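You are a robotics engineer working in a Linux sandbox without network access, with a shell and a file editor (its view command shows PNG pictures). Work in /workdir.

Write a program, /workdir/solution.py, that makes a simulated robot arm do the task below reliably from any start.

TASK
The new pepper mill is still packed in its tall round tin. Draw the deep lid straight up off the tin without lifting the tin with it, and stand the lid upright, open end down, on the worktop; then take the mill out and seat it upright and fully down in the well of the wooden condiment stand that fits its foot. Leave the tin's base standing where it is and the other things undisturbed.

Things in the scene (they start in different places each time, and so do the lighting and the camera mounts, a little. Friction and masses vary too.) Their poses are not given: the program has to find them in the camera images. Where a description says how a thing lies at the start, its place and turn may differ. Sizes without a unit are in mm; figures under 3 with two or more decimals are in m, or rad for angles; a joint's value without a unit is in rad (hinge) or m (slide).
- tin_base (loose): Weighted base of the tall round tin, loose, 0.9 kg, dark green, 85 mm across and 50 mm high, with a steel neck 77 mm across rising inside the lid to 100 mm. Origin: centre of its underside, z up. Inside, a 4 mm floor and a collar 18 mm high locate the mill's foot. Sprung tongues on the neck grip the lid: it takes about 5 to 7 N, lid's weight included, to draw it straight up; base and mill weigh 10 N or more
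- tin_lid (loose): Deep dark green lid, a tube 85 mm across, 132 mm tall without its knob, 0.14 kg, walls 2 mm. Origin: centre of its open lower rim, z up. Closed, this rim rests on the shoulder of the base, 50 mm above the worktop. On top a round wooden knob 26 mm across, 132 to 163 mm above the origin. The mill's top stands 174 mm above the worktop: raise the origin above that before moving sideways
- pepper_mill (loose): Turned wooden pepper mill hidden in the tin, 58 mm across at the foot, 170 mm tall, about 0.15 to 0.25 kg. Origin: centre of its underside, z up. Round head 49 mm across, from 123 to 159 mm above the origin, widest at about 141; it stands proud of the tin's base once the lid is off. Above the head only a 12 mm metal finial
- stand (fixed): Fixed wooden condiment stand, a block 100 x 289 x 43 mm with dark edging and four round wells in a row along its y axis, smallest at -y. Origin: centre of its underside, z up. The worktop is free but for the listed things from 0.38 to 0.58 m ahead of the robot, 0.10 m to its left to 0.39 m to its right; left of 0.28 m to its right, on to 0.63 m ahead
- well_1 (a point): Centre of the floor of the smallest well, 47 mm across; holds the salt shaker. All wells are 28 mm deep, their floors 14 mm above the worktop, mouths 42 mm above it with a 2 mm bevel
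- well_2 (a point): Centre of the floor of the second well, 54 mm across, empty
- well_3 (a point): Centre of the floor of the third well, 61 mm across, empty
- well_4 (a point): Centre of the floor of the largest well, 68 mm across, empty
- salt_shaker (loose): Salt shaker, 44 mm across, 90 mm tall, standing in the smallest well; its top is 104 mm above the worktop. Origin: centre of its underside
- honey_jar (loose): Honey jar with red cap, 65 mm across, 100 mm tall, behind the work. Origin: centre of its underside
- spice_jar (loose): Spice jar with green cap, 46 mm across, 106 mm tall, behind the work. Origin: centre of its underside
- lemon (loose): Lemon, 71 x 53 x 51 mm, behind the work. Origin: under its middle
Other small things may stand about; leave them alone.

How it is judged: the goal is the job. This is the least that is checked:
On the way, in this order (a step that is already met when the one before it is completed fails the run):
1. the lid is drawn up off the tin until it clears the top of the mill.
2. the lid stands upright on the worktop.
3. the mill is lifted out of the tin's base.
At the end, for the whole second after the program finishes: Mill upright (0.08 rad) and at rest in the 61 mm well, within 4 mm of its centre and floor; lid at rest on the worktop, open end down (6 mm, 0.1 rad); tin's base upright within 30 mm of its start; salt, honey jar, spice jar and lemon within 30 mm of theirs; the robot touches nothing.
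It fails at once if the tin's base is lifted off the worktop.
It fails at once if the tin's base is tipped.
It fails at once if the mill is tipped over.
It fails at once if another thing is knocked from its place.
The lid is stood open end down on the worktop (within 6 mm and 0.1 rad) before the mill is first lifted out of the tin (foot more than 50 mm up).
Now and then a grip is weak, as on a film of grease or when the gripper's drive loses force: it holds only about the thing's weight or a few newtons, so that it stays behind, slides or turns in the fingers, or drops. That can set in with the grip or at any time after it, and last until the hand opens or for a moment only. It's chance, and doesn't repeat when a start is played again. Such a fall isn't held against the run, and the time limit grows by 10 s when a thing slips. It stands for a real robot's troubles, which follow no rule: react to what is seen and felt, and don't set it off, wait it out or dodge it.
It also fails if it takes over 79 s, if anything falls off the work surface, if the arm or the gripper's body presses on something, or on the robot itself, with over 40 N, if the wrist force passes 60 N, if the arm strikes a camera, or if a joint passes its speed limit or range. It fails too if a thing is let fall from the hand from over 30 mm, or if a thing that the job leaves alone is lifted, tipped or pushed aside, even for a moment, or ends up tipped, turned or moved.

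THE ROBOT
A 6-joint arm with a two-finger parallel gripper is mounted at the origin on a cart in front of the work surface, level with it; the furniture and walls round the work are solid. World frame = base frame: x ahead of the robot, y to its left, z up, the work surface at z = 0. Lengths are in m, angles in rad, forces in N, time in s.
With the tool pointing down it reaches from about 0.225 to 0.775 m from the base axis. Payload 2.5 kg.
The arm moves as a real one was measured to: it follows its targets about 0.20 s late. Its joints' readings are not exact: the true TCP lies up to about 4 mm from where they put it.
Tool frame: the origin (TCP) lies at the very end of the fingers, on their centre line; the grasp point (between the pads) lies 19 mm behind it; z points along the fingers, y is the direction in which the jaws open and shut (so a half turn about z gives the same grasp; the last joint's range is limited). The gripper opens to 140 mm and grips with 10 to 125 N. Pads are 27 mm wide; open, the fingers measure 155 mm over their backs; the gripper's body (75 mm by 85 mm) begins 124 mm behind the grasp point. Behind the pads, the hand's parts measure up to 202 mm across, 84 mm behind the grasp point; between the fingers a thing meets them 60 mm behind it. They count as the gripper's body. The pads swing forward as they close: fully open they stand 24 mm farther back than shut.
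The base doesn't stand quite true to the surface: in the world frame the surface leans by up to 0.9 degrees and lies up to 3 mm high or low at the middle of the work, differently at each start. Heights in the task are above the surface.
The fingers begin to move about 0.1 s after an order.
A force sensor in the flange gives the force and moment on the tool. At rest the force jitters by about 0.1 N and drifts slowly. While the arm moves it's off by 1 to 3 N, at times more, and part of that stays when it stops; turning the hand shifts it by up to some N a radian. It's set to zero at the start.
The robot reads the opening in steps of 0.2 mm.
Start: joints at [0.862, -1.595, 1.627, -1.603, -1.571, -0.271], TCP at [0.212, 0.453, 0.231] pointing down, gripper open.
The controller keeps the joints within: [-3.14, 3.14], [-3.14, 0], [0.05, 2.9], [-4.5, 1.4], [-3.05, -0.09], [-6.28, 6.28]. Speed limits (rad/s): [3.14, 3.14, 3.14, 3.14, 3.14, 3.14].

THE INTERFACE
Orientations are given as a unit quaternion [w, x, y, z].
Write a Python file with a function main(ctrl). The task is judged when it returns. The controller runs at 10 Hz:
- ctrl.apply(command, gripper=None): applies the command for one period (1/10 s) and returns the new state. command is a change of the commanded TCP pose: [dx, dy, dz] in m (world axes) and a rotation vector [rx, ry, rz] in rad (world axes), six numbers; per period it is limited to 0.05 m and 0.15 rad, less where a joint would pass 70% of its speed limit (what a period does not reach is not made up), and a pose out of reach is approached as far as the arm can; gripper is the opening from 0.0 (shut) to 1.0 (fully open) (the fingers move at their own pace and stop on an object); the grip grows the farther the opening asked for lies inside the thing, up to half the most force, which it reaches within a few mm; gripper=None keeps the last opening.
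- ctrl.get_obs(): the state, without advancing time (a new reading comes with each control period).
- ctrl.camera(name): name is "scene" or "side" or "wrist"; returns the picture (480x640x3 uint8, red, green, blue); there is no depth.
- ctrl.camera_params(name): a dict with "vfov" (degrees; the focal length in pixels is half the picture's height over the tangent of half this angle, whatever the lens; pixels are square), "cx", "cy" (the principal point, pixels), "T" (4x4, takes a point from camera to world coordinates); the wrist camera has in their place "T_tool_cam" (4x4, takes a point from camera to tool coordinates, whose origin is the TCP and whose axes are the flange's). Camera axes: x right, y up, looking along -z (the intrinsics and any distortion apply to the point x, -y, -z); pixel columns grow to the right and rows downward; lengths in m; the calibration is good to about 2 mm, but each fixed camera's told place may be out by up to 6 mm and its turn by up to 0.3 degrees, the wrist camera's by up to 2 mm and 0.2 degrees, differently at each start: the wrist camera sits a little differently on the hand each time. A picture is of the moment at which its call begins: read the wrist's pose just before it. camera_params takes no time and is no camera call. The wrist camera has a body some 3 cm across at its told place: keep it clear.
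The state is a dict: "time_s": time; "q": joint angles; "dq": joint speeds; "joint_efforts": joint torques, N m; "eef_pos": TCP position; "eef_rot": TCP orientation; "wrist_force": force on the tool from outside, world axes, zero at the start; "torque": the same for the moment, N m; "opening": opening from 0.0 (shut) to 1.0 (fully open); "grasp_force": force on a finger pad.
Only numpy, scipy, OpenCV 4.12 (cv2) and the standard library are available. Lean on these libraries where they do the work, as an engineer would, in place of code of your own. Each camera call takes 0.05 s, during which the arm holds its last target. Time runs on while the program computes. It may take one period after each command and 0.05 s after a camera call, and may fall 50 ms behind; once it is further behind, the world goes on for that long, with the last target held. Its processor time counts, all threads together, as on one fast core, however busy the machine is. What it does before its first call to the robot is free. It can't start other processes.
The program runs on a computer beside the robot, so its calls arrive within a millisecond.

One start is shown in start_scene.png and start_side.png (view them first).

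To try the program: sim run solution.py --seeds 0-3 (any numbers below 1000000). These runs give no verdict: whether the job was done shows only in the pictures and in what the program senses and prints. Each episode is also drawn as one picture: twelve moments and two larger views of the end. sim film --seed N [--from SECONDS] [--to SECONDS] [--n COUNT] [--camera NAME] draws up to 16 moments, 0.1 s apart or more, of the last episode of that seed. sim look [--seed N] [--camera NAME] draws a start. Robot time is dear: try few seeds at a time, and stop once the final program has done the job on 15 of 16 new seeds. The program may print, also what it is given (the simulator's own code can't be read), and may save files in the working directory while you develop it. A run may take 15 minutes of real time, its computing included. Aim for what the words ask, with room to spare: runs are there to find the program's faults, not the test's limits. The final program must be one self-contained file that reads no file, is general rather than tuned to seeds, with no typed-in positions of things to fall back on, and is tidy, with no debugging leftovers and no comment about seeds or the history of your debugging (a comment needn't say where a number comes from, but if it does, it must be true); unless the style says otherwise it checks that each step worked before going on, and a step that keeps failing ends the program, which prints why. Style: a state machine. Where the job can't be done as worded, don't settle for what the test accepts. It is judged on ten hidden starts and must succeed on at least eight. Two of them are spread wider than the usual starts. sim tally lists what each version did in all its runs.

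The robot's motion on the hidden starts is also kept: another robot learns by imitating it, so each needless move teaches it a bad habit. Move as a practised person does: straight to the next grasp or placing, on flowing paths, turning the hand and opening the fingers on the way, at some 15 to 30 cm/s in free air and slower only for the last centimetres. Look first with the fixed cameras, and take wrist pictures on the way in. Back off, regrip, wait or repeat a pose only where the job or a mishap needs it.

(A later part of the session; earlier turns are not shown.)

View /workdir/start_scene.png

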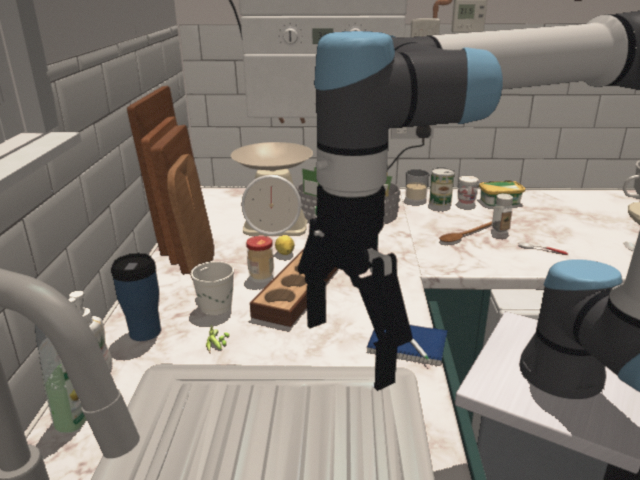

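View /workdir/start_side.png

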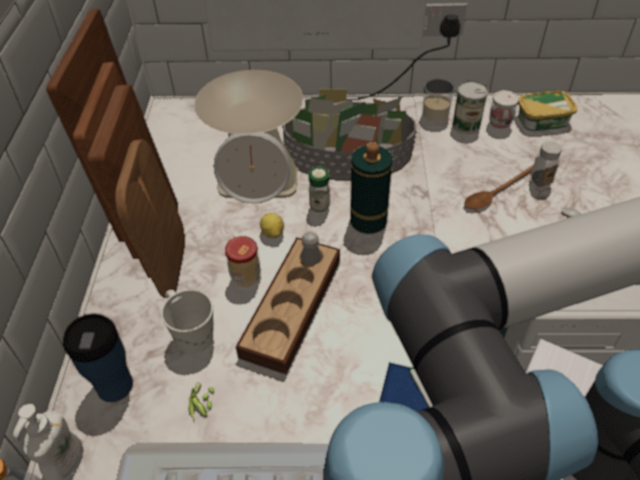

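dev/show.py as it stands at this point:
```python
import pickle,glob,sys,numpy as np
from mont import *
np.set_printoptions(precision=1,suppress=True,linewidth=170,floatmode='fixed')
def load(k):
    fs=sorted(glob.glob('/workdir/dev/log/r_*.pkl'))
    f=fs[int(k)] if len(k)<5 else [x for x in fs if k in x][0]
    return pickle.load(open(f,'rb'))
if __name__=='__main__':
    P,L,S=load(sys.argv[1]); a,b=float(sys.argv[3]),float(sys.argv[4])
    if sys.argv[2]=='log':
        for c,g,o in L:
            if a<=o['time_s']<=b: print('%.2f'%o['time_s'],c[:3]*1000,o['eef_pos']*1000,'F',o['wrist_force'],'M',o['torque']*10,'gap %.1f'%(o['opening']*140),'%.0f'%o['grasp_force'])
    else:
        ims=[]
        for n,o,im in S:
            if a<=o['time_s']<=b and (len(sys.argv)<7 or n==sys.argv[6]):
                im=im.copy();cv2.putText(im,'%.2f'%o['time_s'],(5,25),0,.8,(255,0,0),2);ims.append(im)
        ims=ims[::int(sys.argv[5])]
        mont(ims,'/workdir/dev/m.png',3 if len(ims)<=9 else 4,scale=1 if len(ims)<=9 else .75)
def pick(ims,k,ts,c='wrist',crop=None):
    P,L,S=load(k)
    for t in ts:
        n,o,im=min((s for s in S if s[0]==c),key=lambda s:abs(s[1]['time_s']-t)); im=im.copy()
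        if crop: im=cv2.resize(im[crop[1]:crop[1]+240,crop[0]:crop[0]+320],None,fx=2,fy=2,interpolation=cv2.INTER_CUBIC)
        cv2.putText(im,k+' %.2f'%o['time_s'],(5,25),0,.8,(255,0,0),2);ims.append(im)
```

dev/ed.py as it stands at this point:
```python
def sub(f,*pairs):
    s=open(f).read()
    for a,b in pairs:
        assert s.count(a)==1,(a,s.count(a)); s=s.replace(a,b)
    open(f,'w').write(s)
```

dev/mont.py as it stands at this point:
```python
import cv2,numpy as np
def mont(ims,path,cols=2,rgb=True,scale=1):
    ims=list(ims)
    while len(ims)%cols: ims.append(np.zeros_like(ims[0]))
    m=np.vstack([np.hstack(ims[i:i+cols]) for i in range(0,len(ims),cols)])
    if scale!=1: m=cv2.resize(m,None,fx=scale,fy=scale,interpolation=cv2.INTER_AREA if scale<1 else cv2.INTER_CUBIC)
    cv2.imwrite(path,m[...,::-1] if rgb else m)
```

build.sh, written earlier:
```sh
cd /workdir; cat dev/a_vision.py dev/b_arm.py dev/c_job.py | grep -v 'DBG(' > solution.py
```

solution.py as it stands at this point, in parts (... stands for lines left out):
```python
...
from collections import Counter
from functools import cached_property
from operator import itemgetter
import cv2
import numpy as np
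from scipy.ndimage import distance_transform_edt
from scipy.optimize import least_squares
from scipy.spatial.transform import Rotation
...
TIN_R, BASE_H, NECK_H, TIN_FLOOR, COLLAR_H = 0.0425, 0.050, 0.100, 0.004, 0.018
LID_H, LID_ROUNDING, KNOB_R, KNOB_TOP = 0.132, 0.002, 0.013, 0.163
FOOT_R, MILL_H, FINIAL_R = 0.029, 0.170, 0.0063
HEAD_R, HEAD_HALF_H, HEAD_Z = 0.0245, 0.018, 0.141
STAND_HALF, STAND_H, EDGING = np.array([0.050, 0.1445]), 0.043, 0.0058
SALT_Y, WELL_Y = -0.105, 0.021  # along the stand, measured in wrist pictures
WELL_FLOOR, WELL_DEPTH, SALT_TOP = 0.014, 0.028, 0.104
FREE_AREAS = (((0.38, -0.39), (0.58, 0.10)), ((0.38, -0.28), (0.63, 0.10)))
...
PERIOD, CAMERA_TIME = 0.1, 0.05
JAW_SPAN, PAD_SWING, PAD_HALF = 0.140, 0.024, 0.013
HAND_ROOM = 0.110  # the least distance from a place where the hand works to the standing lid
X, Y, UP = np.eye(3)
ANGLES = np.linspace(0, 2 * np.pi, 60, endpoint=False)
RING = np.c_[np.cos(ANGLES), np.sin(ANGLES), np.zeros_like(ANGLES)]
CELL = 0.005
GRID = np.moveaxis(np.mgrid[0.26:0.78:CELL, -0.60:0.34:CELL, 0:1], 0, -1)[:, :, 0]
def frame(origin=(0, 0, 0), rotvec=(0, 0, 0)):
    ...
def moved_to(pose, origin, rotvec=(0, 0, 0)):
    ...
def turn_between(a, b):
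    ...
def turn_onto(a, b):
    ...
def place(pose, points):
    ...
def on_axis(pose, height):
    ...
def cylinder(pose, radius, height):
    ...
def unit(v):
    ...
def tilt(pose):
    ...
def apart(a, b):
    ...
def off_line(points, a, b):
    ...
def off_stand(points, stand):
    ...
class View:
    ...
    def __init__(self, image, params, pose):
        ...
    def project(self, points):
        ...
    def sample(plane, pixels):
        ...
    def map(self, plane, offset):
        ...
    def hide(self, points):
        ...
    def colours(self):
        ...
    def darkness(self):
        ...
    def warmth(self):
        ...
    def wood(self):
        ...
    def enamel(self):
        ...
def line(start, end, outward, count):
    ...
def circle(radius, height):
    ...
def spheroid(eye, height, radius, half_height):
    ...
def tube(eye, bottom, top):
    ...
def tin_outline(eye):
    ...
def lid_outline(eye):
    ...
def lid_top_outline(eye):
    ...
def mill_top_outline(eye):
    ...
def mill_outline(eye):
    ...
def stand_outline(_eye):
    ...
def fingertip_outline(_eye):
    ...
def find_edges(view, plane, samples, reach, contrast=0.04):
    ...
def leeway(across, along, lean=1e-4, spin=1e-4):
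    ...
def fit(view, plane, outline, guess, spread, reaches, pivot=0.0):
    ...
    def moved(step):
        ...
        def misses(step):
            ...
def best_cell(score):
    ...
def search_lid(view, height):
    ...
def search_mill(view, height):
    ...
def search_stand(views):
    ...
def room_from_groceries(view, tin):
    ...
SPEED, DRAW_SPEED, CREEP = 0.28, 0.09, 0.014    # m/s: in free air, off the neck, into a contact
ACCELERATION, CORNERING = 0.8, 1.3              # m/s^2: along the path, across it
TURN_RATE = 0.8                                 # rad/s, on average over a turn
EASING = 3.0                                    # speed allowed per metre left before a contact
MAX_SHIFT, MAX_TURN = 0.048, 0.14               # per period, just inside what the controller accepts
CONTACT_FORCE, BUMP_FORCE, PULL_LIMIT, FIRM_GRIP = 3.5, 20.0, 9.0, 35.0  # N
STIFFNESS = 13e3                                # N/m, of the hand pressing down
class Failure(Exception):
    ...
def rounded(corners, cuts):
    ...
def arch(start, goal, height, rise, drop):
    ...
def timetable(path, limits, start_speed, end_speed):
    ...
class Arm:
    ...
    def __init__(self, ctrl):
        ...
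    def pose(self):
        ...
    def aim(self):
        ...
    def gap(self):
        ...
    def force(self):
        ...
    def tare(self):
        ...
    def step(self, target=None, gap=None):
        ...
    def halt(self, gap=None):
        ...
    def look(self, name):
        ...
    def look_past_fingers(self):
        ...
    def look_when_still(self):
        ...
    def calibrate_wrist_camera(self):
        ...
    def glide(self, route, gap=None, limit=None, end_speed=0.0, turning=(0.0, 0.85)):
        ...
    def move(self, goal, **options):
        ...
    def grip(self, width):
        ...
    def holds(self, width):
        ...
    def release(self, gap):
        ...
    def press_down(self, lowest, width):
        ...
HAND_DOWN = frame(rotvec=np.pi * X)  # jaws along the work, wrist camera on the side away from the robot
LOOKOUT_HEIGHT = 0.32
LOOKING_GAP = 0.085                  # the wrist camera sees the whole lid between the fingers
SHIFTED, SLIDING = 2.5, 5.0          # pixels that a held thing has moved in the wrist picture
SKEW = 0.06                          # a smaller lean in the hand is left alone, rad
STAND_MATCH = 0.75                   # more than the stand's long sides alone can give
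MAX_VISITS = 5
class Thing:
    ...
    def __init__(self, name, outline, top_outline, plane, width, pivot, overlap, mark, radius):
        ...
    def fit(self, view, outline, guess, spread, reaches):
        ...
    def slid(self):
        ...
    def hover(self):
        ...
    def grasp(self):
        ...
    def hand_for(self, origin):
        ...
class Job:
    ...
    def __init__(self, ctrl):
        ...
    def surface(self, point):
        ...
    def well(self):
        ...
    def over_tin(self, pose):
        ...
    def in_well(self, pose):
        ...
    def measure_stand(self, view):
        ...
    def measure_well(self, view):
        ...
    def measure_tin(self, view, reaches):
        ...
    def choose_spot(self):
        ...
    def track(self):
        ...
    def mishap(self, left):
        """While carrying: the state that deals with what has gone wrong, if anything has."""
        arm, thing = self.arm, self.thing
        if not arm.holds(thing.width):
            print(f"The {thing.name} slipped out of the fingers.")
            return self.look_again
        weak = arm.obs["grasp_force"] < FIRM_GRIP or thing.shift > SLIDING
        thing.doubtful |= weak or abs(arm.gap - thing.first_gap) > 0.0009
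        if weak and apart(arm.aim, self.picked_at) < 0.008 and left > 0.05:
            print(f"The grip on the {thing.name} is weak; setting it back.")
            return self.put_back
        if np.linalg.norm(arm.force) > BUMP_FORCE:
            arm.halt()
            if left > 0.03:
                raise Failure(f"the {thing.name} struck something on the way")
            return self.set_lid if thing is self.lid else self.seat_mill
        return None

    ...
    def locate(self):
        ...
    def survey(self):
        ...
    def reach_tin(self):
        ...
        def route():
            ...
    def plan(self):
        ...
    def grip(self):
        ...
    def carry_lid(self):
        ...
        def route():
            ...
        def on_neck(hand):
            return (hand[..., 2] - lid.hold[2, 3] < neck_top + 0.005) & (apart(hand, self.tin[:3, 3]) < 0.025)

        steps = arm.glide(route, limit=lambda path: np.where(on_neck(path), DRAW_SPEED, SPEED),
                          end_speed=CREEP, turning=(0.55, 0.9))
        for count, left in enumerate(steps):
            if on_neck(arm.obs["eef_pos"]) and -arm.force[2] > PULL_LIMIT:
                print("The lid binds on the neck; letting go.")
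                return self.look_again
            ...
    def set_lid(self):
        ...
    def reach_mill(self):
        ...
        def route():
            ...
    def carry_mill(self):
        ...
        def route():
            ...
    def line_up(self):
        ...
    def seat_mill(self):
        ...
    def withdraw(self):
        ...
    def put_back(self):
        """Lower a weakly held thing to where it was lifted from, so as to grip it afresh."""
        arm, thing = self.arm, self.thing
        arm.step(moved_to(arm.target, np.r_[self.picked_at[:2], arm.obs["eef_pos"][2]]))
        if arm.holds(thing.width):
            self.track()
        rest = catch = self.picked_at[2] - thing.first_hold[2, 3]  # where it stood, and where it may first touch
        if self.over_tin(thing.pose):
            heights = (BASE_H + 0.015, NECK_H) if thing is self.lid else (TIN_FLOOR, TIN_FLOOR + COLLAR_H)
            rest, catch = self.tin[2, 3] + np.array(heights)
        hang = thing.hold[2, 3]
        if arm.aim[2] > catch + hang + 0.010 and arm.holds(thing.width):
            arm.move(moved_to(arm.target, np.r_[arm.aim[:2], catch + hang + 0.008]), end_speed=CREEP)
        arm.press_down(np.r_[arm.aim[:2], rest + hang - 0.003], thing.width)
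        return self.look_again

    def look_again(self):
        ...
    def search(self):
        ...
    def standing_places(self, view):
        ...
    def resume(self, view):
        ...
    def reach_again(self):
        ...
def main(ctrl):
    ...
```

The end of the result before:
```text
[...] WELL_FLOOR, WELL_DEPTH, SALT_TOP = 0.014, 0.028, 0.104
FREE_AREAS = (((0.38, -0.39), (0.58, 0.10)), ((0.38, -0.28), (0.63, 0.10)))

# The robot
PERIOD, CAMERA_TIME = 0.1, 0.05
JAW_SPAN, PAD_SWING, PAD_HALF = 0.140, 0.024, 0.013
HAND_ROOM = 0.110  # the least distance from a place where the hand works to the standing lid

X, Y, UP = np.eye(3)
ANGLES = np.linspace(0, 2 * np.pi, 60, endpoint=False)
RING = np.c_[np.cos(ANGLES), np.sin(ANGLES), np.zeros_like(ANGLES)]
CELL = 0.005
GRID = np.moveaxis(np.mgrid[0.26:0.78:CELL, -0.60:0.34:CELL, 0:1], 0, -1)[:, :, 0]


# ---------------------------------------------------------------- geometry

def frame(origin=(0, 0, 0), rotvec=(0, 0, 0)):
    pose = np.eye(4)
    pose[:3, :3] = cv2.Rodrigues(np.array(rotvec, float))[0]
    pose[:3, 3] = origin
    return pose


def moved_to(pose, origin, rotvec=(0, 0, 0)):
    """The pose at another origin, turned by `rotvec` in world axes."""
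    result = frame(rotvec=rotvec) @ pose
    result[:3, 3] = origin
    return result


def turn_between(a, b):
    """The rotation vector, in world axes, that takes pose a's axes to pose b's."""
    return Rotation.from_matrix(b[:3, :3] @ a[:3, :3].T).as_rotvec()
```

```bash
cd /workdir/dev; python3 - <<'E'
t=open('all.txt').read(); i=t.rindex('seed 15: ran'); L=t[i:].split('\n')
print('\n'.join(l for l in L[:L.index('1 run')] if l.strip()[:4].replace('.','').isdigit() and 18<float(l.split()[0])<25.5))
E
python3 show.py 6884032 log 18.1 24.3 | cut -c1-130 | awk 'NR<9||NR>18' | head -44; python3 - <<'E'
from show import *
ims=[];c=(185,130)
pick(ims,'6884032',[20.2,21,21.7,22.4,22.8,24.5],crop=c)
mont(ims,'m.png',3)
E
```

View /workdir/dev/m.png

```text
    18.4 gripped 1.0000 [3.5 -4.4 122.7]
    18.4 STATE carry_mill
    18.4 STATE put_back
    18.6 track mill 1.0000 [3.1 -4.4 124.4] [-30.8 33.2] 0.7813 True
    18.7 STATE look_again
    19.6 again 0.9677 [470.9 -221.1 -0.8] [466.9 -224.9 140.1] [-28.2 -27.4]
    19.6 again 0.5161 [479.7 -223.8 13.3] [473.4 -224.3 154.1] [-44.6 -2.9]
    19.6 STATE reach_again
    19.6 STATE grip
    20.2 gripped 1.0000 [4.2 -4.3 122.5]
    20.2 STATE carry_mill
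    20.6 track mill 1.0000 [3.8 -4.3 123.5] [-29.2 33.0] 0.0387 True
    20.9 track mill 0.9467 [2.3 -3.8 124.3] [-22.0 30.3] 0.0933 True
    21.1 track mill 0.9733 [2.2 -3.9 124.6] [-22.0 30.9] 0.1265 True
    21.4 track mill 0.9733 [2.1 -3.9 124.9] [-21.8 30.8] 0.0939 True
    21.6 track mill 0.8933 [1.9 -3.9 125.0] [-21.6 30.7] 0.1099 True
    21.9 track mill 0.8933 [2.2 -3.6 123.7] [-20.0 28.6] 0.0899 True
    21.9 well 0.8800 [636.0 -14.9 12.2]
    22.1 track mill 0.9333 [2.1 -3.7 124.8] [-21.7 29.8] 0.1640 True
    22.1 well 0.8462 [633.7 -17.2 9.9]
    22.4 track mill 0.9333 [1.9 -3.6 124.9] [-21.3 29.3] 0.1146 True
    22.4 well 0.8387 [633.1 -18.0 9.6]
    22.6 track mill 0.9067 [1.9 -3.8 124.9] [-21.1 30.2] 0.1000 True
    22.6 well 0.8500 [633.0 -18.3 10.1]
    22.8 STATE seat_mill
    24.1 mill down [517.3 -389.0 11410.7] [0.9 -0.2 31.2]
    24.1 STATE line_up
    24.6 track mill 0.8800 [1.3 -8.4 127.9] [-9.8 66.2] 6.0327 True
    24.6 well 0.8500 [633.1 -18.4 11.2]
    24.9 STATE seat_mill
18.10 [ 467.8 -224.7  121.1] [ 467.8 -224.6  121.5] F [ 1.5 -2.3  0.7] M [ 0.5  0.2 -0.9] gap 52.9 0
18.20 [ 467.8 -224.7  121.1] [ 467.9 -224.8  121.5] F [ 1.0 -1.6  5.5] M [ 4.8  1.7 -0.9] gap 47.6 14
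18.30 [ 467.8 -224.7  121.1] [ 468.2 -224.9  121.9] F [ 0.8 -1.4 10.7] M [ 6.2  2.8 -0.8] gap 45.0 61
18.45 [ 467.8 -224.7  125.3] [ 467.8 -224.7  121.5] F [ 1.7 -2.5 -0.3] M [ 0.8 -0.0 -0.9] gap 47.6 11
18.55 [ 467.8 -224.7  121.5] [ 467.7 -224.7  122.8] F [ 1.4 -2.4  0.1] M [ 0.4  0.3 -0.9] gap 48.0 8
18.70 [ 467.8 -224.7  120.1] [ 467.8 -224.8  122.3] F [ 1.6 -2.3  1.1] M [ 0.7  0.2 -0.9] gap 48.0 8
18.80 [ 467.8 -224.8  122.3] [ 467.8 -224.7  121.4] F [ 1.5 -2.1  0.6] M [ 0.8  0.1 -0.8] gap 48.0 8
18.90 [ 467.8 -224.8  122.3] [ 467.8 -224.7  121.5] F [ 1.3 -2.2  0.6] M [ 0.4  0.2 -0.9] gap 70.2 0
20.15 [ 466.9 -224.9  121.1] [ 467.2 -225.1  121.7] F [ 1.2 -1.5  7.4] M [ 4.4  1.3 -0.8] gap 45.0 61
20.30 [ 466.9 -224.9  125.3] [ 467.1 -225.0  121.8] F [ 2.0 -2.0  1.1] M [ 0.7 -0.6 -0.8] gap 44.8 62
20.40 [ 466.9 -224.9  137.4] [ 466.7 -224.8  123.5] F [ 2.1 -2.2 -2.5] M [ 0.7  0.2 -0.8] gap 44.8 62
20.50 [ 466.9 -224.9  157.4] [ 466.7 -224.8  130.6] F [ 1.4 -2.8 -2.3] M [ 0.5  0.2 -1.0] gap 44.8 62
20.60 [ 466.9 -224.9  184.4] [ 466.9 -224.9  144.4] F [ 2.4 -2.4 -1.9] M [ 0.5  0.3 -0.9] gap 44.8 62
20.75 [ 466.9 -224.9  220.8] [ 467.3 -225.3  172.9] F [ 1.4 -2.3 -3.0] M [ 0.6  0.3 -0.8] gap 44.8 62
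20.85 [ 468.8 -222.7  235.6] [ 467.6 -225.3  196.2] F [ 1.3 -2.2 -0.6] M [-0.0  0.4 -0.9] gap 44.8 62
21.00 [ 486.3 -201.5  249.0] [ 469.7 -222.8  224.7] F [ 0.8 -3.6 -1.0] M [-2.0  2.6 -0.8] gap 44.8 62
21.10 [ 503.9 -180.2  252.0] [ 477.9 -212.9  237.3] F [ 0.7 -4.1 -1.3] M [-1.1  1.6 -0.9] gap 44.8 62
21.25 [ 531.0 -147.6  252.5] [ 497.0 -189.8  248.2] F [ 0.3 -3.9 -1.0] M [-1.4  2.3 -1.0] gap 44.8 62
21.35 [ 549.2 -125.8  252.7] [ 514.3 -169.4  250.9] F [ 0.9 -3.0 -0.7] M [ 0.2  0.2 -0.9] gap 44.8 62
21.50 [576.4 -93.0 252.9] [ 540.0 -138.3  252.3] F [ 0.2 -3.1 -1.7] M [-0.6  1.9 -0.8] gap 44.8 62
21.60 [594.5 -71.3 252.7] [ 558.8 -116.1  252.9] F [ 1.7 -2.6 -1.9] M [ 0.4  0.2 -0.7] gap 44.8 62
21.75 [618.6 -42.3 242.3] [585.0 -84.3 252.3] F [ 0.4 -3.9 -0.8] M [-0.2  1.3 -0.9] gap 44.8 62
21.85 [627.4 -31.8 229.4] [602.2 -63.9 247.7] F [ 2.2 -1.6 -0.5] M [ 1.7 -1.1 -0.8] gap 44.8 62
22.00 [632.4 -22.9 210.8] [620.4 -40.9 234.5] F [ 2.5 -2.1 -0.3] M [ 1.4 -0.8 -0.9] gap 44.8 62
22.10 [633.4 -20.3 201.7] [627.1 -31.4 222.8] F [ 2.0 -2.4 -1.3] M [ 1.6 -0.8 -0.9] gap 44.8 62
22.25 [632.7 -20.5 192.8] [631.7 -23.3 207.3] F [ 2.0 -2.4 -1.4] M [ 1.3 -0.4 -0.8] gap 44.8 62
22.35 [632.2 -20.7 188.0] [632.5 -21.5 199.6] F [ 1.8 -2.3 -0.8] M [ 1.0  0.1 -0.9] gap 44.8 62
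22.50 [631.7 -21.2 182.6] [632.2 -20.8 191.0] F [ 2.0 -2.4 -0.7] M [ 0.8  0.0 -0.8] gap 44.8 62
22.60 [631.4 -21.4 180.0] [632.0 -21.0 186.6] F [ 1.9 -3.1 -1.3] M [ 0.7  0.1 -0.8] gap 44.8 62
22.75 [631.1 -22.1 179.0] [631.5 -21.3 181.8] F [ 1.2 -2.2 -1.5] M [ 0.7  0.3 -0.7] gap 44.0 68
22.85 [631.1 -22.1 177.6] [631.3 -21.6 180.1] F [ 1.4 -2.1 -0.9] M [ 0.5  0.1 -0.8] gap 44.0 68
22.95 [631.1 -22.1 176.2] [631.1 -21.9 178.6] F [ 1.7 -2.2 -0.7] M [ 0.6  0.1 -0.8] gap 44.0 68
23.05 [631.1 -22.1 174.8] [631.1 -22.0 177.2] F [ 1.5 -2.0 -1.3] M [ 0.6  0.1 -0.9] gap 44.0 68
23.15 [631.1 -22.1 173.4] [631.0 -22.1 175.9] F [ 1.6 -2.3 -1.1] M [ 0.5  0.1 -0.9] gap 44.0 68
23.25 [631.1 -22.1 172.0] [631.0 -22.0 174.5] F [ 1.4 -2.5 -1.1] M [ 0.6 -0.0 -0.8] gap 44.0 68
23.35 [631.1 -22.1 170.6] [631.0 -22.0 173.1] F [ 1.2 -2.3 -1.5] M [ 0.6  0.1 -0.8] gap 44.0 68
23.45 [631.1 -22.1 169.2] [631.0 -22.0 171.6] F [ 1.5 -2.4 -1.3] M [ 0.6  0.2 -0.8] gap 44.0 68
23.55 [631.1 -22.1 167.8] [631.0 -22.0 170.2] F [ 1.3 -2.5 -1.2] M [ 0.6  0.0 -0.9] gap 44.0 68
23.65 [631.1 -22.1 166.4] [631.0 -22.1 168.9] F [ 1.4 -2.4 -0.9] M [ 0.6  0.1 -0.8] gap 44.0 68
23.75 [631.1 -22.1 165.0] [631.0 -22.0 167.4] F [ 1.6 -2.5 -0.7] M [ 0.6  0.2 -0.9] gap 44.0 68
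23.85 [631.1 -22.1 163.6] [631.0 -22.1 166.0] F [ 1.5 -2.7 -1.4] M [ 0.6  0.2 -0.9] gap 44.0 68
23.95 [631.1 -22.1 162.2] [631.1 -22.1 164.7] F [ 1.8 -2.6  2.2] M [ 0.6 -0.6 -1.0] gap 44.0 68
24.05 [631.1 -22.1 160.8] [631.6 -22.2 164.1] F [ 2.0 -2.9 10.3] M [ 2.1 -1.6 -1.1] gap 44.0 69
24.15 [631.1 -22.1 164.8] [632.0 -22.2 163.8] F [ 2.4 -2.8 14.4] M [ 3.1 -2.2 -1.0] gap 44.0 69
```

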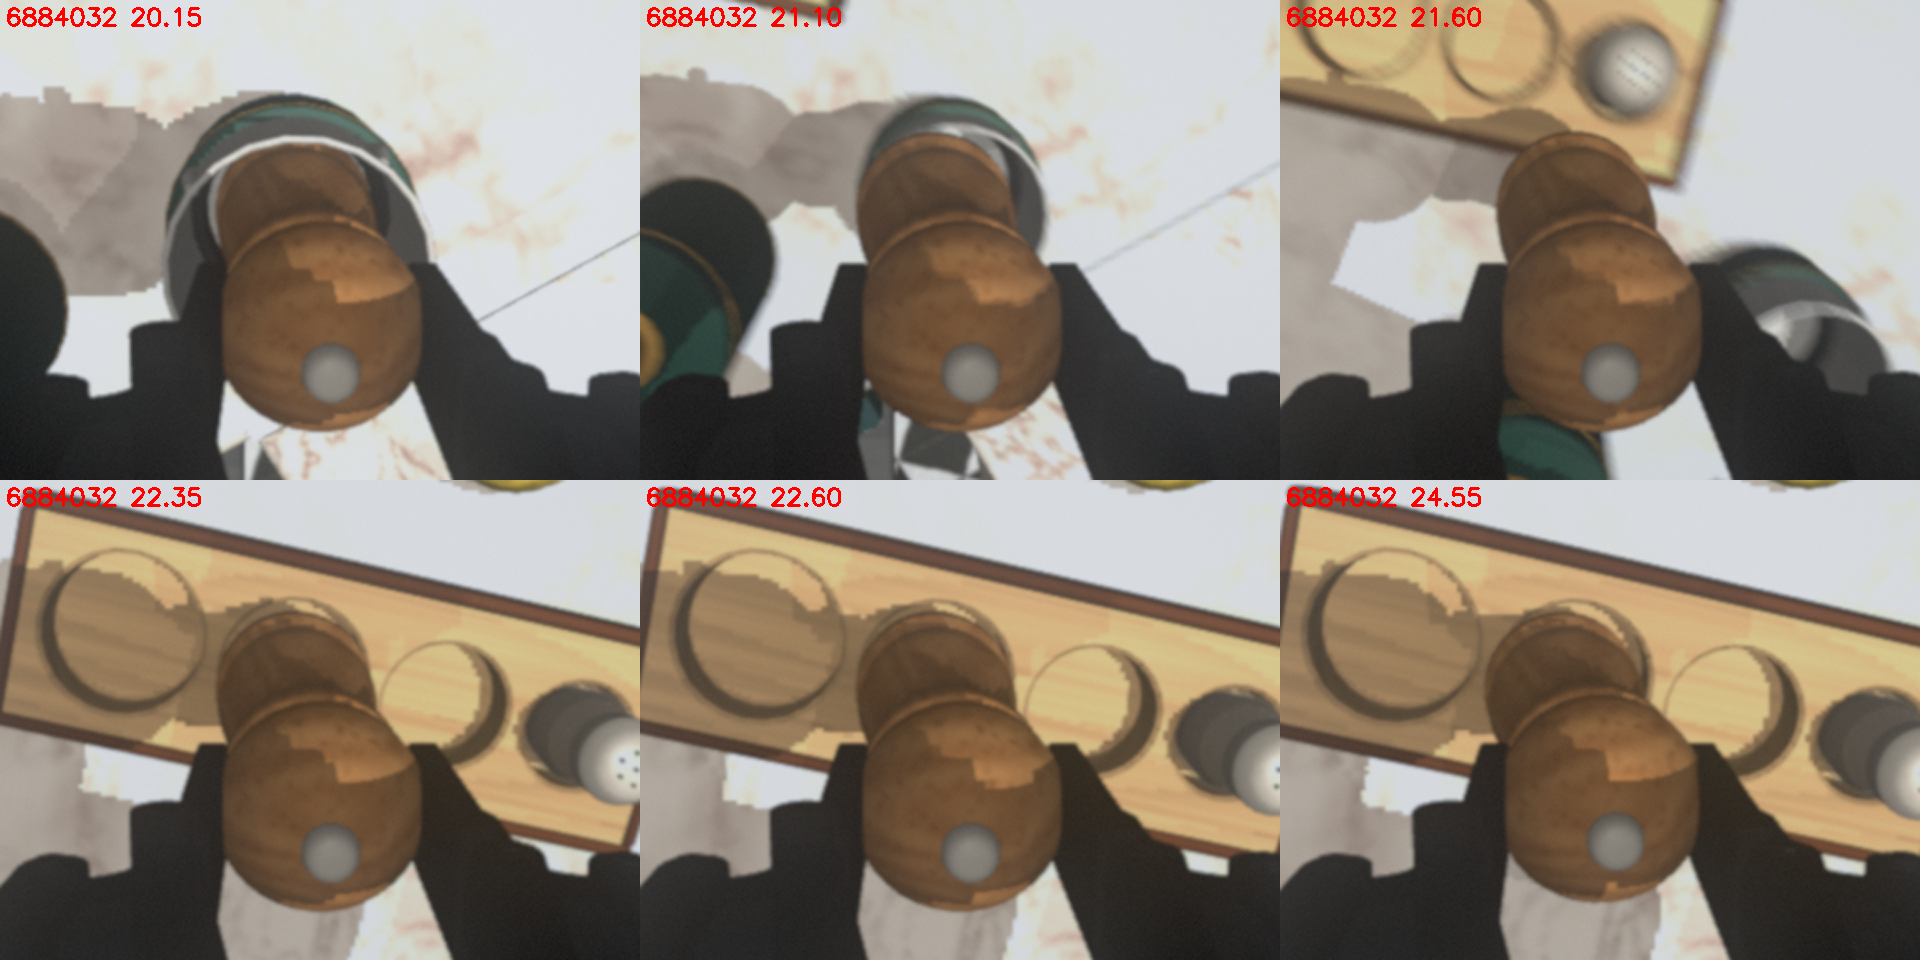

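```bash
cd /workdir/dev; python3 - <<'E'
from ed import sub
sub('c_job.py',('''letting go.")
                return self.look_again''','''setting it back.")
                return self.put_back'''),
('Lower a weakly held thing to where','Lower a badly held thing to where'))
E
sh build.sh; cat > ends.sh <<'E'
cd /workdir; sim run solution.py --seeds $1 | tee -a dev/final.txt | tee dev/out.txt | grep -v "drawn\|printed"
python3 - <<'P'
import re,cv2,sys
sys.path.insert(0,'dev');from mont import *
mont([cv2.imread(f)[675:] for f in re.findall(r'picture: (\S+)',open('dev/out.txt').read())],'dev/m.png',2,False,.8)
P
E
sh ends.sh 100-107
```

View /workdir/dev/m.png

```text
seed 100: ran (17.65 s)
  peaks (forces smoothed over 0.04 s; joint_speed as a share of its limit): {'wrist_N': 22.79, 'joint_speed': 0.25}
    Done: the lid stands on the worktop and the mill is seated in its well.
seed 101: ran (17.2 s)
  peaks (forces smoothed over 0.04 s; joint_speed as a share of its limit): {'wrist_N': 27.48, 'joint_speed': 0.31}
    Done: the lid stands on the worktop and the mill is seated in its well.
seed 102: ran (20.55 s)
  peaks (forces smoothed over 0.04 s; joint_speed as a share of its limit): {'wrist_N': 18.28, 'joint_speed': 0.31}
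    The grip on the lid is weak; setting it back.
    Done: the lid stands on the worktop and the mill is seated in its well.
seed 103: ran (17.45 s)
  peaks (forces smoothed over 0.04 s; joint_speed as a share of its limit): {'wrist_N': 22.14, 'joint_speed': 0.33}
    Done: the lid stands on the worktop and the mill is seated in its well.
seed 104: ran (17.9 s)
  peaks (forces smoothed over 0.04 s; joint_speed as a share of its limit): {'wrist_N': 19.21, 'joint_speed': 0.25}
    Done: the lid stands on the worktop and the mill is seated in its well.
seed 105: ran (18.35 s)
  peaks (forces smoothed over 0.04 s; joint_speed as a share of its limit): {'wrist_N': 21.61, 'joint_speed': 0.27}
    Done: the lid stands on the worktop and the mill is seated in its well.
seed 106: ran (17.55 s)
  peaks (forces smoothed over 0.04 s; joint_speed as a share of its limit): {'wrist_N': 14.84, 'joint_speed': 0.33}
    Done: the lid stands on the worktop and the mill is seated in its well.
seed 107: ran (18.85 s)
  peaks (forces smoothed over 0.04 s; joint_speed as a share of its limit): {'wrist_N': 22.74, 'joint_speed': 0.26}
    Done: the lid stands on the worktop and the mill is seated in its well.
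8 run
```

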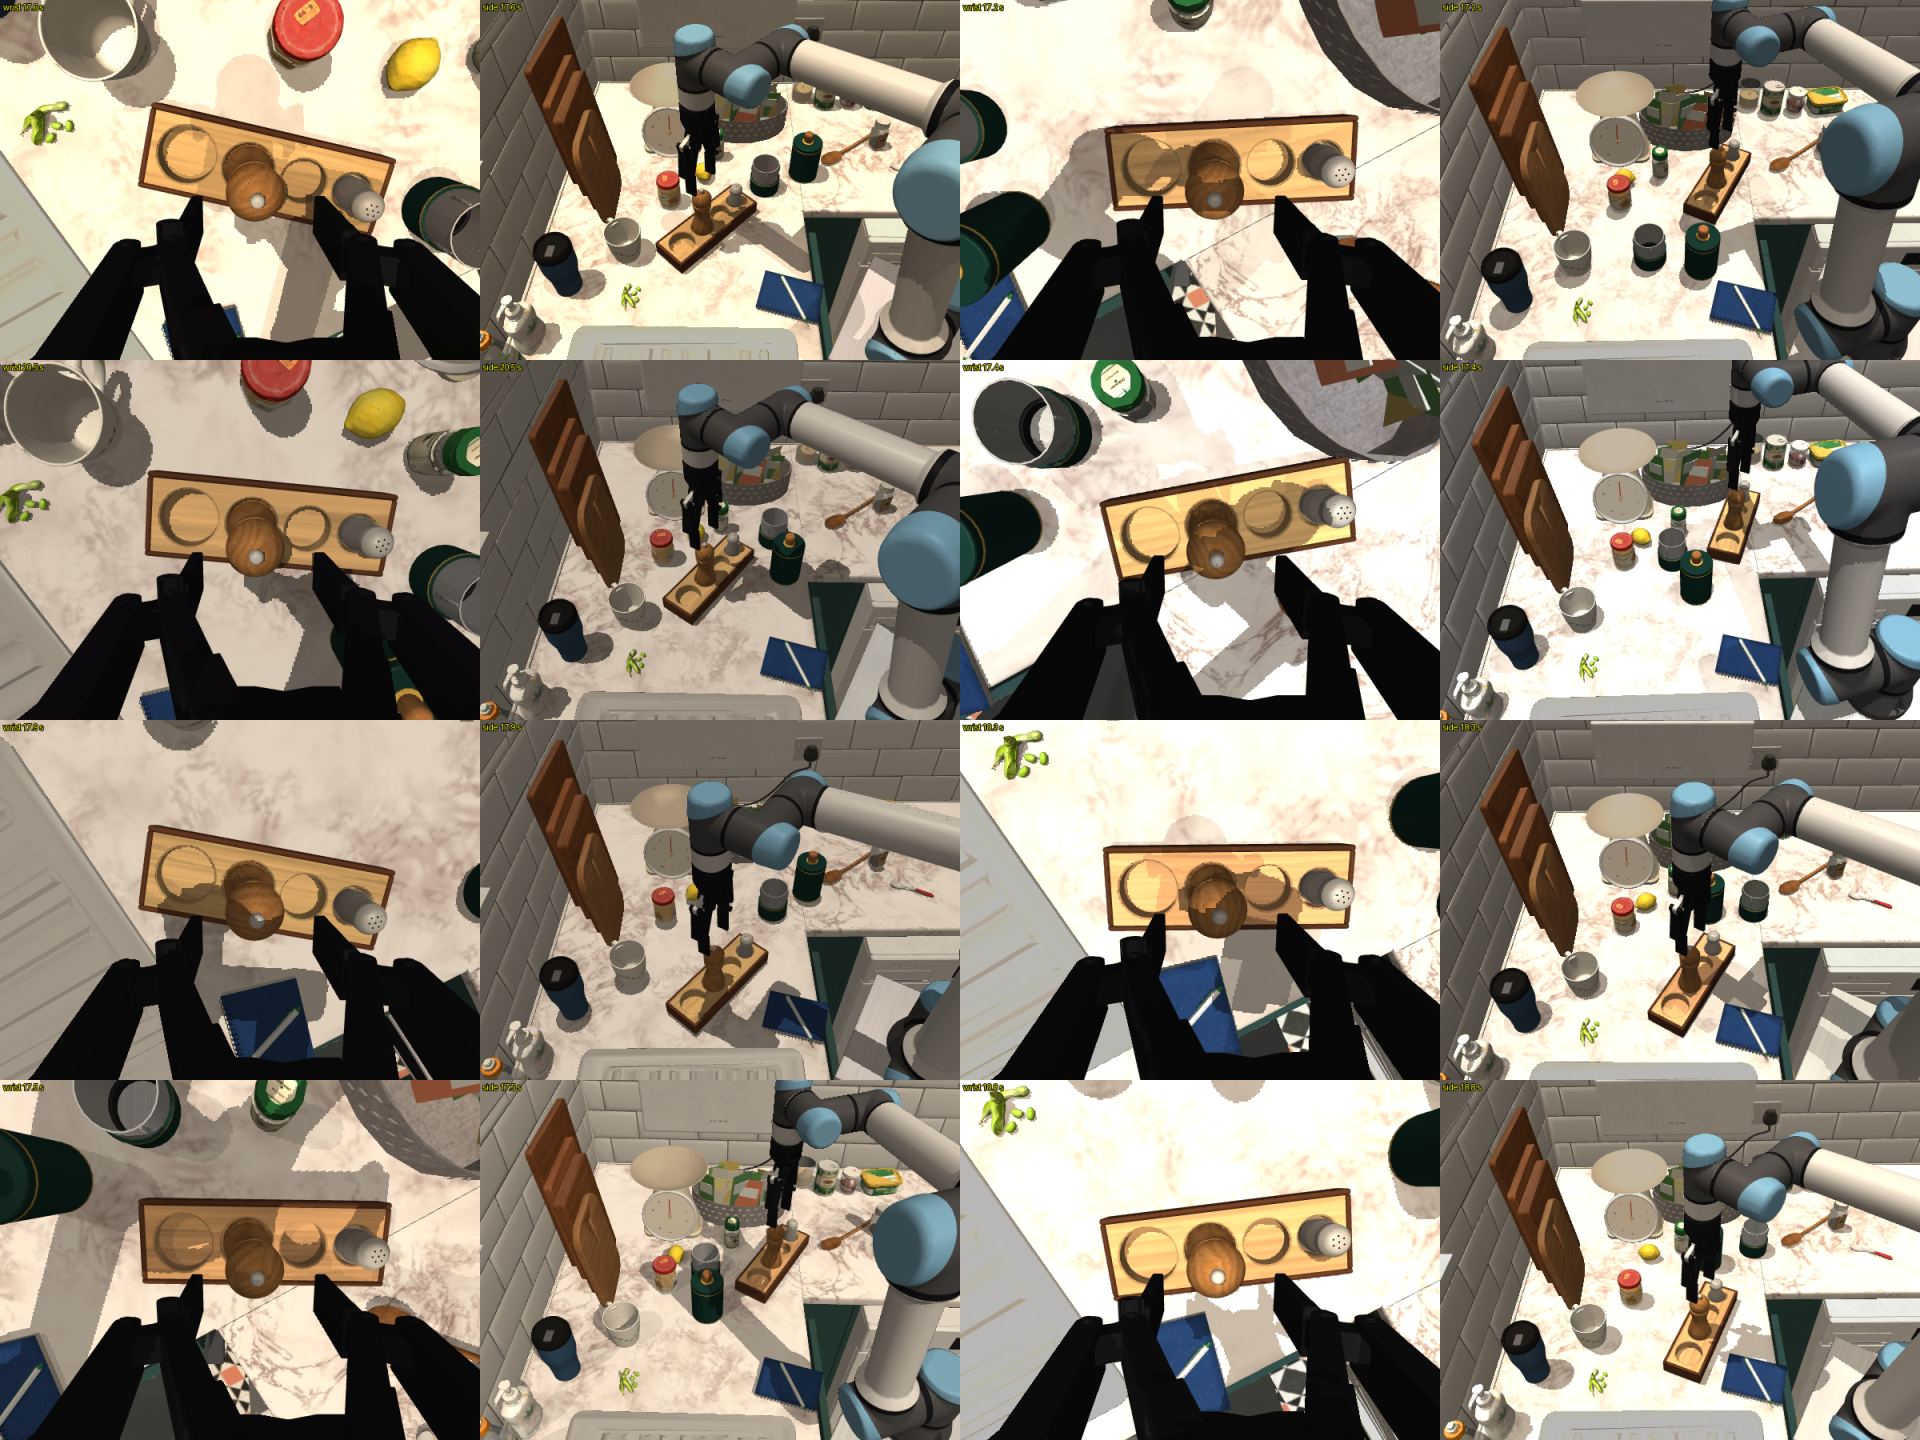

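```bash
cd /workdir/dev; sh ends.sh 108-115
```

View /workdir/dev/m.png

```text
seed 108: ran (17.65 s)
  peaks (forces smoothed over 0.04 s; joint_speed as a share of its limit): {'wrist_N': 19.28, 'joint_speed': 0.27}
    Done: the lid stands on the worktop and the mill is seated in its well.
seed 109: ran (17.0 s)
  peaks (forces smoothed over 0.04 s; joint_speed as a share of its limit): {'wrist_N': 15.92, 'joint_speed': 0.25}
    Done: the lid stands on the worktop and the mill is seated in its well.
seed 110: ran (17.05 s)
  peaks (forces smoothed over 0.04 s; joint_speed as a share of its limit): {'wrist_N': 31.36, 'joint_speed': 0.31}
    Done: the lid stands on the worktop and the mill is seated in its well.
seed 111: ran (18.85 s)
  peaks (forces smoothed over 0.04 s; joint_speed as a share of its limit): {'wrist_N': 24.12, 'joint_speed': 0.26}
    Done: the lid stands on the worktop and the mill is seated in its well.
seed 112: ran (18.55 s)
  peaks (forces smoothed over 0.04 s; joint_speed as a share of its limit): {'wrist_N': 25.58, 'joint_speed': 0.35}
    Done: the lid stands on the worktop and the mill is seated in its well.
seed 113: ran (18.75 s)
  peaks (forces smoothed over 0.04 s; joint_speed as a share of its limit): {'wrist_N': 22.0, 'joint_speed': 0.28}
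    Done: the lid stands on the worktop and the mill is seated in its well.
seed 114: ran (17.05 s)
  peaks (forces smoothed over 0.04 s; joint_speed as a share of its limit): {'wrist_N': 22.42, 'joint_speed': 0.26}
    Done: the lid stands on the worktop and the mill is seated in its well.
seed 115: ran (17.65 s)
  peaks (forces smoothed over 0.04 s; joint_speed as a share of its limit): {'wrist_N': 24.62, 'joint_speed': 0.23}
    Done: the lid stands on the worktop and the mill is seated in its well.
8 run
```

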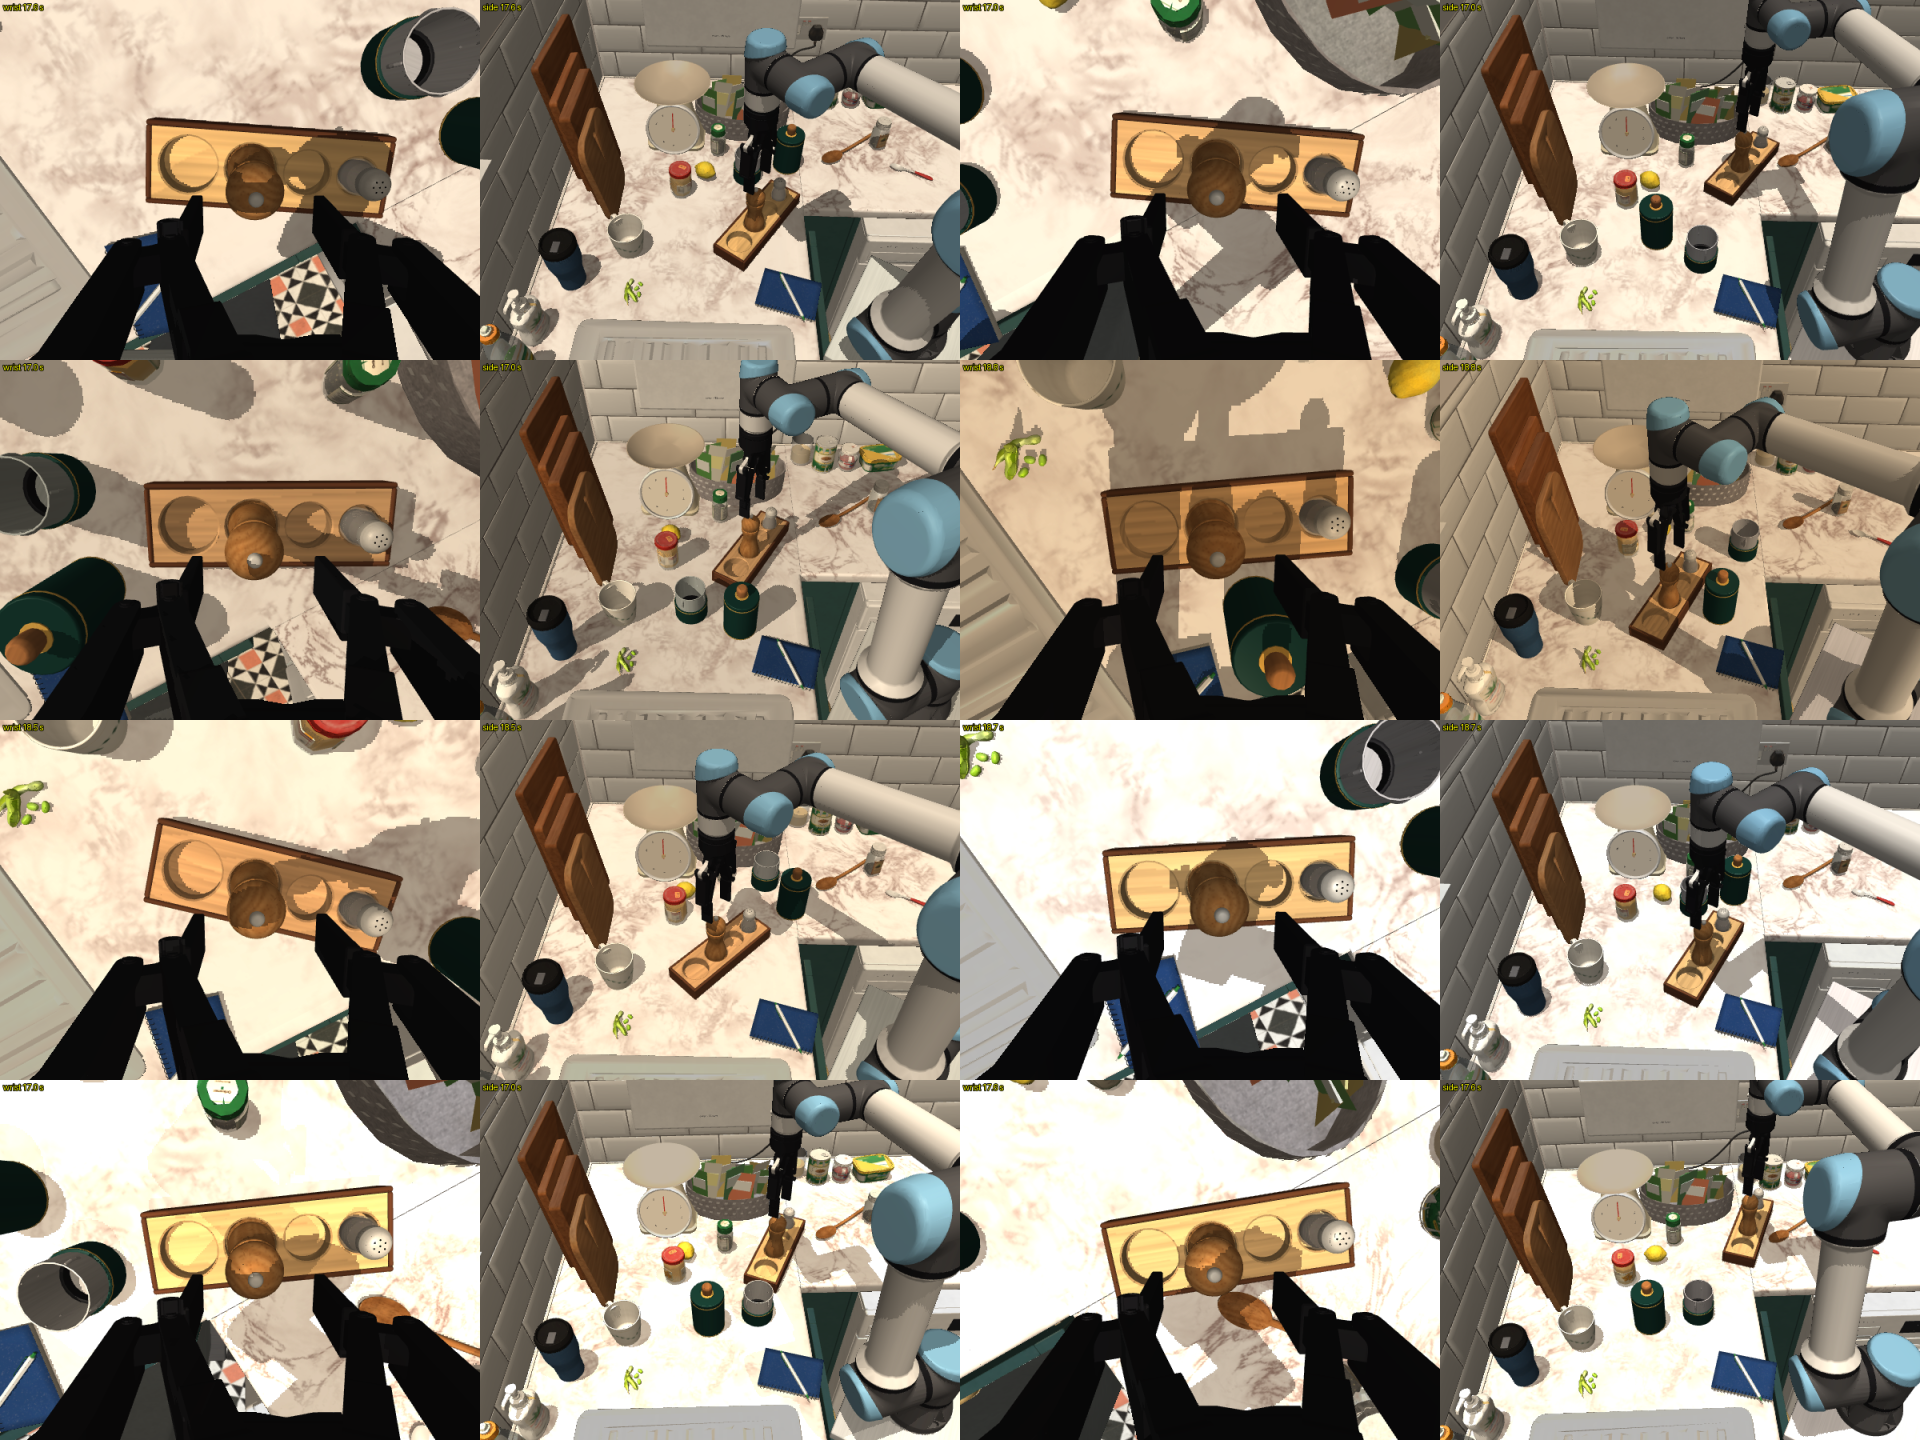

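```bash
cd /workdir; sim film --seed 110 --from 3.0 --to 7.5 --n 12 --camera scene; sim tally | tail -8; grep -n -i "DBG\|seed\|pickle\|open(" solution.py; python3 -m py_compile solution.py && echo ok; wc -l solution.py; rm -rf __pycache__; ls -t pics | head -1
```

```text
picture: /workdir/pics/part_1_110.png
version 10, dev/run.py: 1 runs, on seeds 13; peak wrist force 28 N, highest fall 0 mm, largest shift of a thing to be left alone 0 mm
version 11, dev/run.py: 1 runs, on seeds 14; peak wrist force 12 N, highest fall 32 mm, largest shift of a thing to be left alone 0 mm
version 12, dev/run.py: 1 runs, on seeds 12; peak wrist force 22 N, highest fall 43 mm, largest shift of a thing to be left alone 0 mm
version 13, dev/run.py: 2 runs, on seeds 12-13; peak wrist force 5 N, highest fall 164 mm, largest shift of a thing to be left alone 0 mm
version 14, dev/run.py: 2 runs, on seeds 12-13; peak wrist force 26 N, highest fall 66 mm, largest shift of a thing to be left alone 4 mm
version 15, dev/run.py: 1 runs, on seeds 15; peak wrist force 29 N, highest fall 1 mm, largest shift of a thing to be left alone 0 mm
version 16, dev/run.py: 1 runs, on seeds 16; peak wrist force 25 N, highest fall 43 mm, largest shift of a thing to be left alone 0 mm
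version 17, solution.py as it stands: 16 runs, on seeds 100-115; peak wrist force 31 N, highest fall 0 mm, largest shift of a thing to be left alone 0 mm
ok
990 solution.py
part_1_110.png
```

View /workdir/pics/part_1_110.png

```bash
cd /workdir; sim tally | head -12
```

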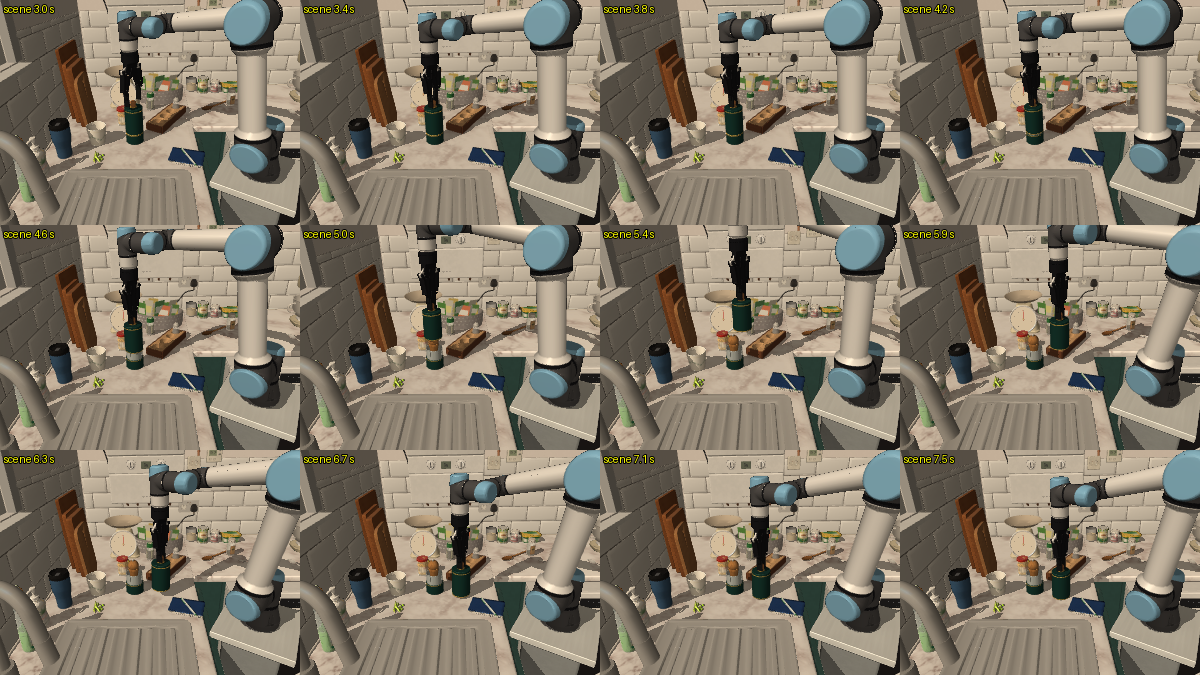

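```text
versions 1-5: 11 runs
version 6, dev/run.py: 4 runs, on seeds 6-9; peak wrist force 62 N, highest fall 0 mm, largest shift of a thing to be left alone 0 mm
version 7, dev/run.py: 6 runs, on seeds 6-11; peak wrist force 32 N, highest fall 0 mm, largest shift of a thing to be left alone 0 mm
version 8, dev/run.py: 6 runs, on seeds 11-16; peak wrist force 26 N, highest fall 0 mm, largest shift of a thing to be left alone 0 mm
version 9, dev/run.py: 1 runs, on seeds 12; peak wrist force 20 N, highest fall 6 mm, largest shift of a thing to be left alone 0 mm
version 10, dev/run.py: 1 runs, on seeds 13; peak wrist force 28 N, highest fall 0 mm, largest shift of a thing to be left alone 0 mm
version 11, dev/run.py: 1 runs, on seeds 14; peak wrist force 12 N, highest fall 32 mm, largest shift of a thing to be left alone 0 mm
version 12, dev/run.py: 1 runs, on seeds 12; peak wrist force 22 N, highest fall 43 mm, largest shift of a thing to be left alone 0 mm
version 13, dev/run.py: 2 runs, on seeds 12-13; peak wrist force 5 N, highest fall 164 mm, largest shift of a thing to be left alone 0 mm
version 14, dev/run.py: 2 runs, on seeds 12-13; peak wrist force 26 N, highest fall 66 mm, largest shift of a thing to be left alone 4 mm
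version 15, dev/run.py: 1 runs, on seeds 15; peak wrist force 29 N, highest fall 1 mm, largest shift of a thing to be left alone 0 mm
version 16, dev/run.py: 1 runs, on seeds 16; peak wrist force 25 N, highest fall 43 mm, largest shift of a thing to be left alone 0 mm
```

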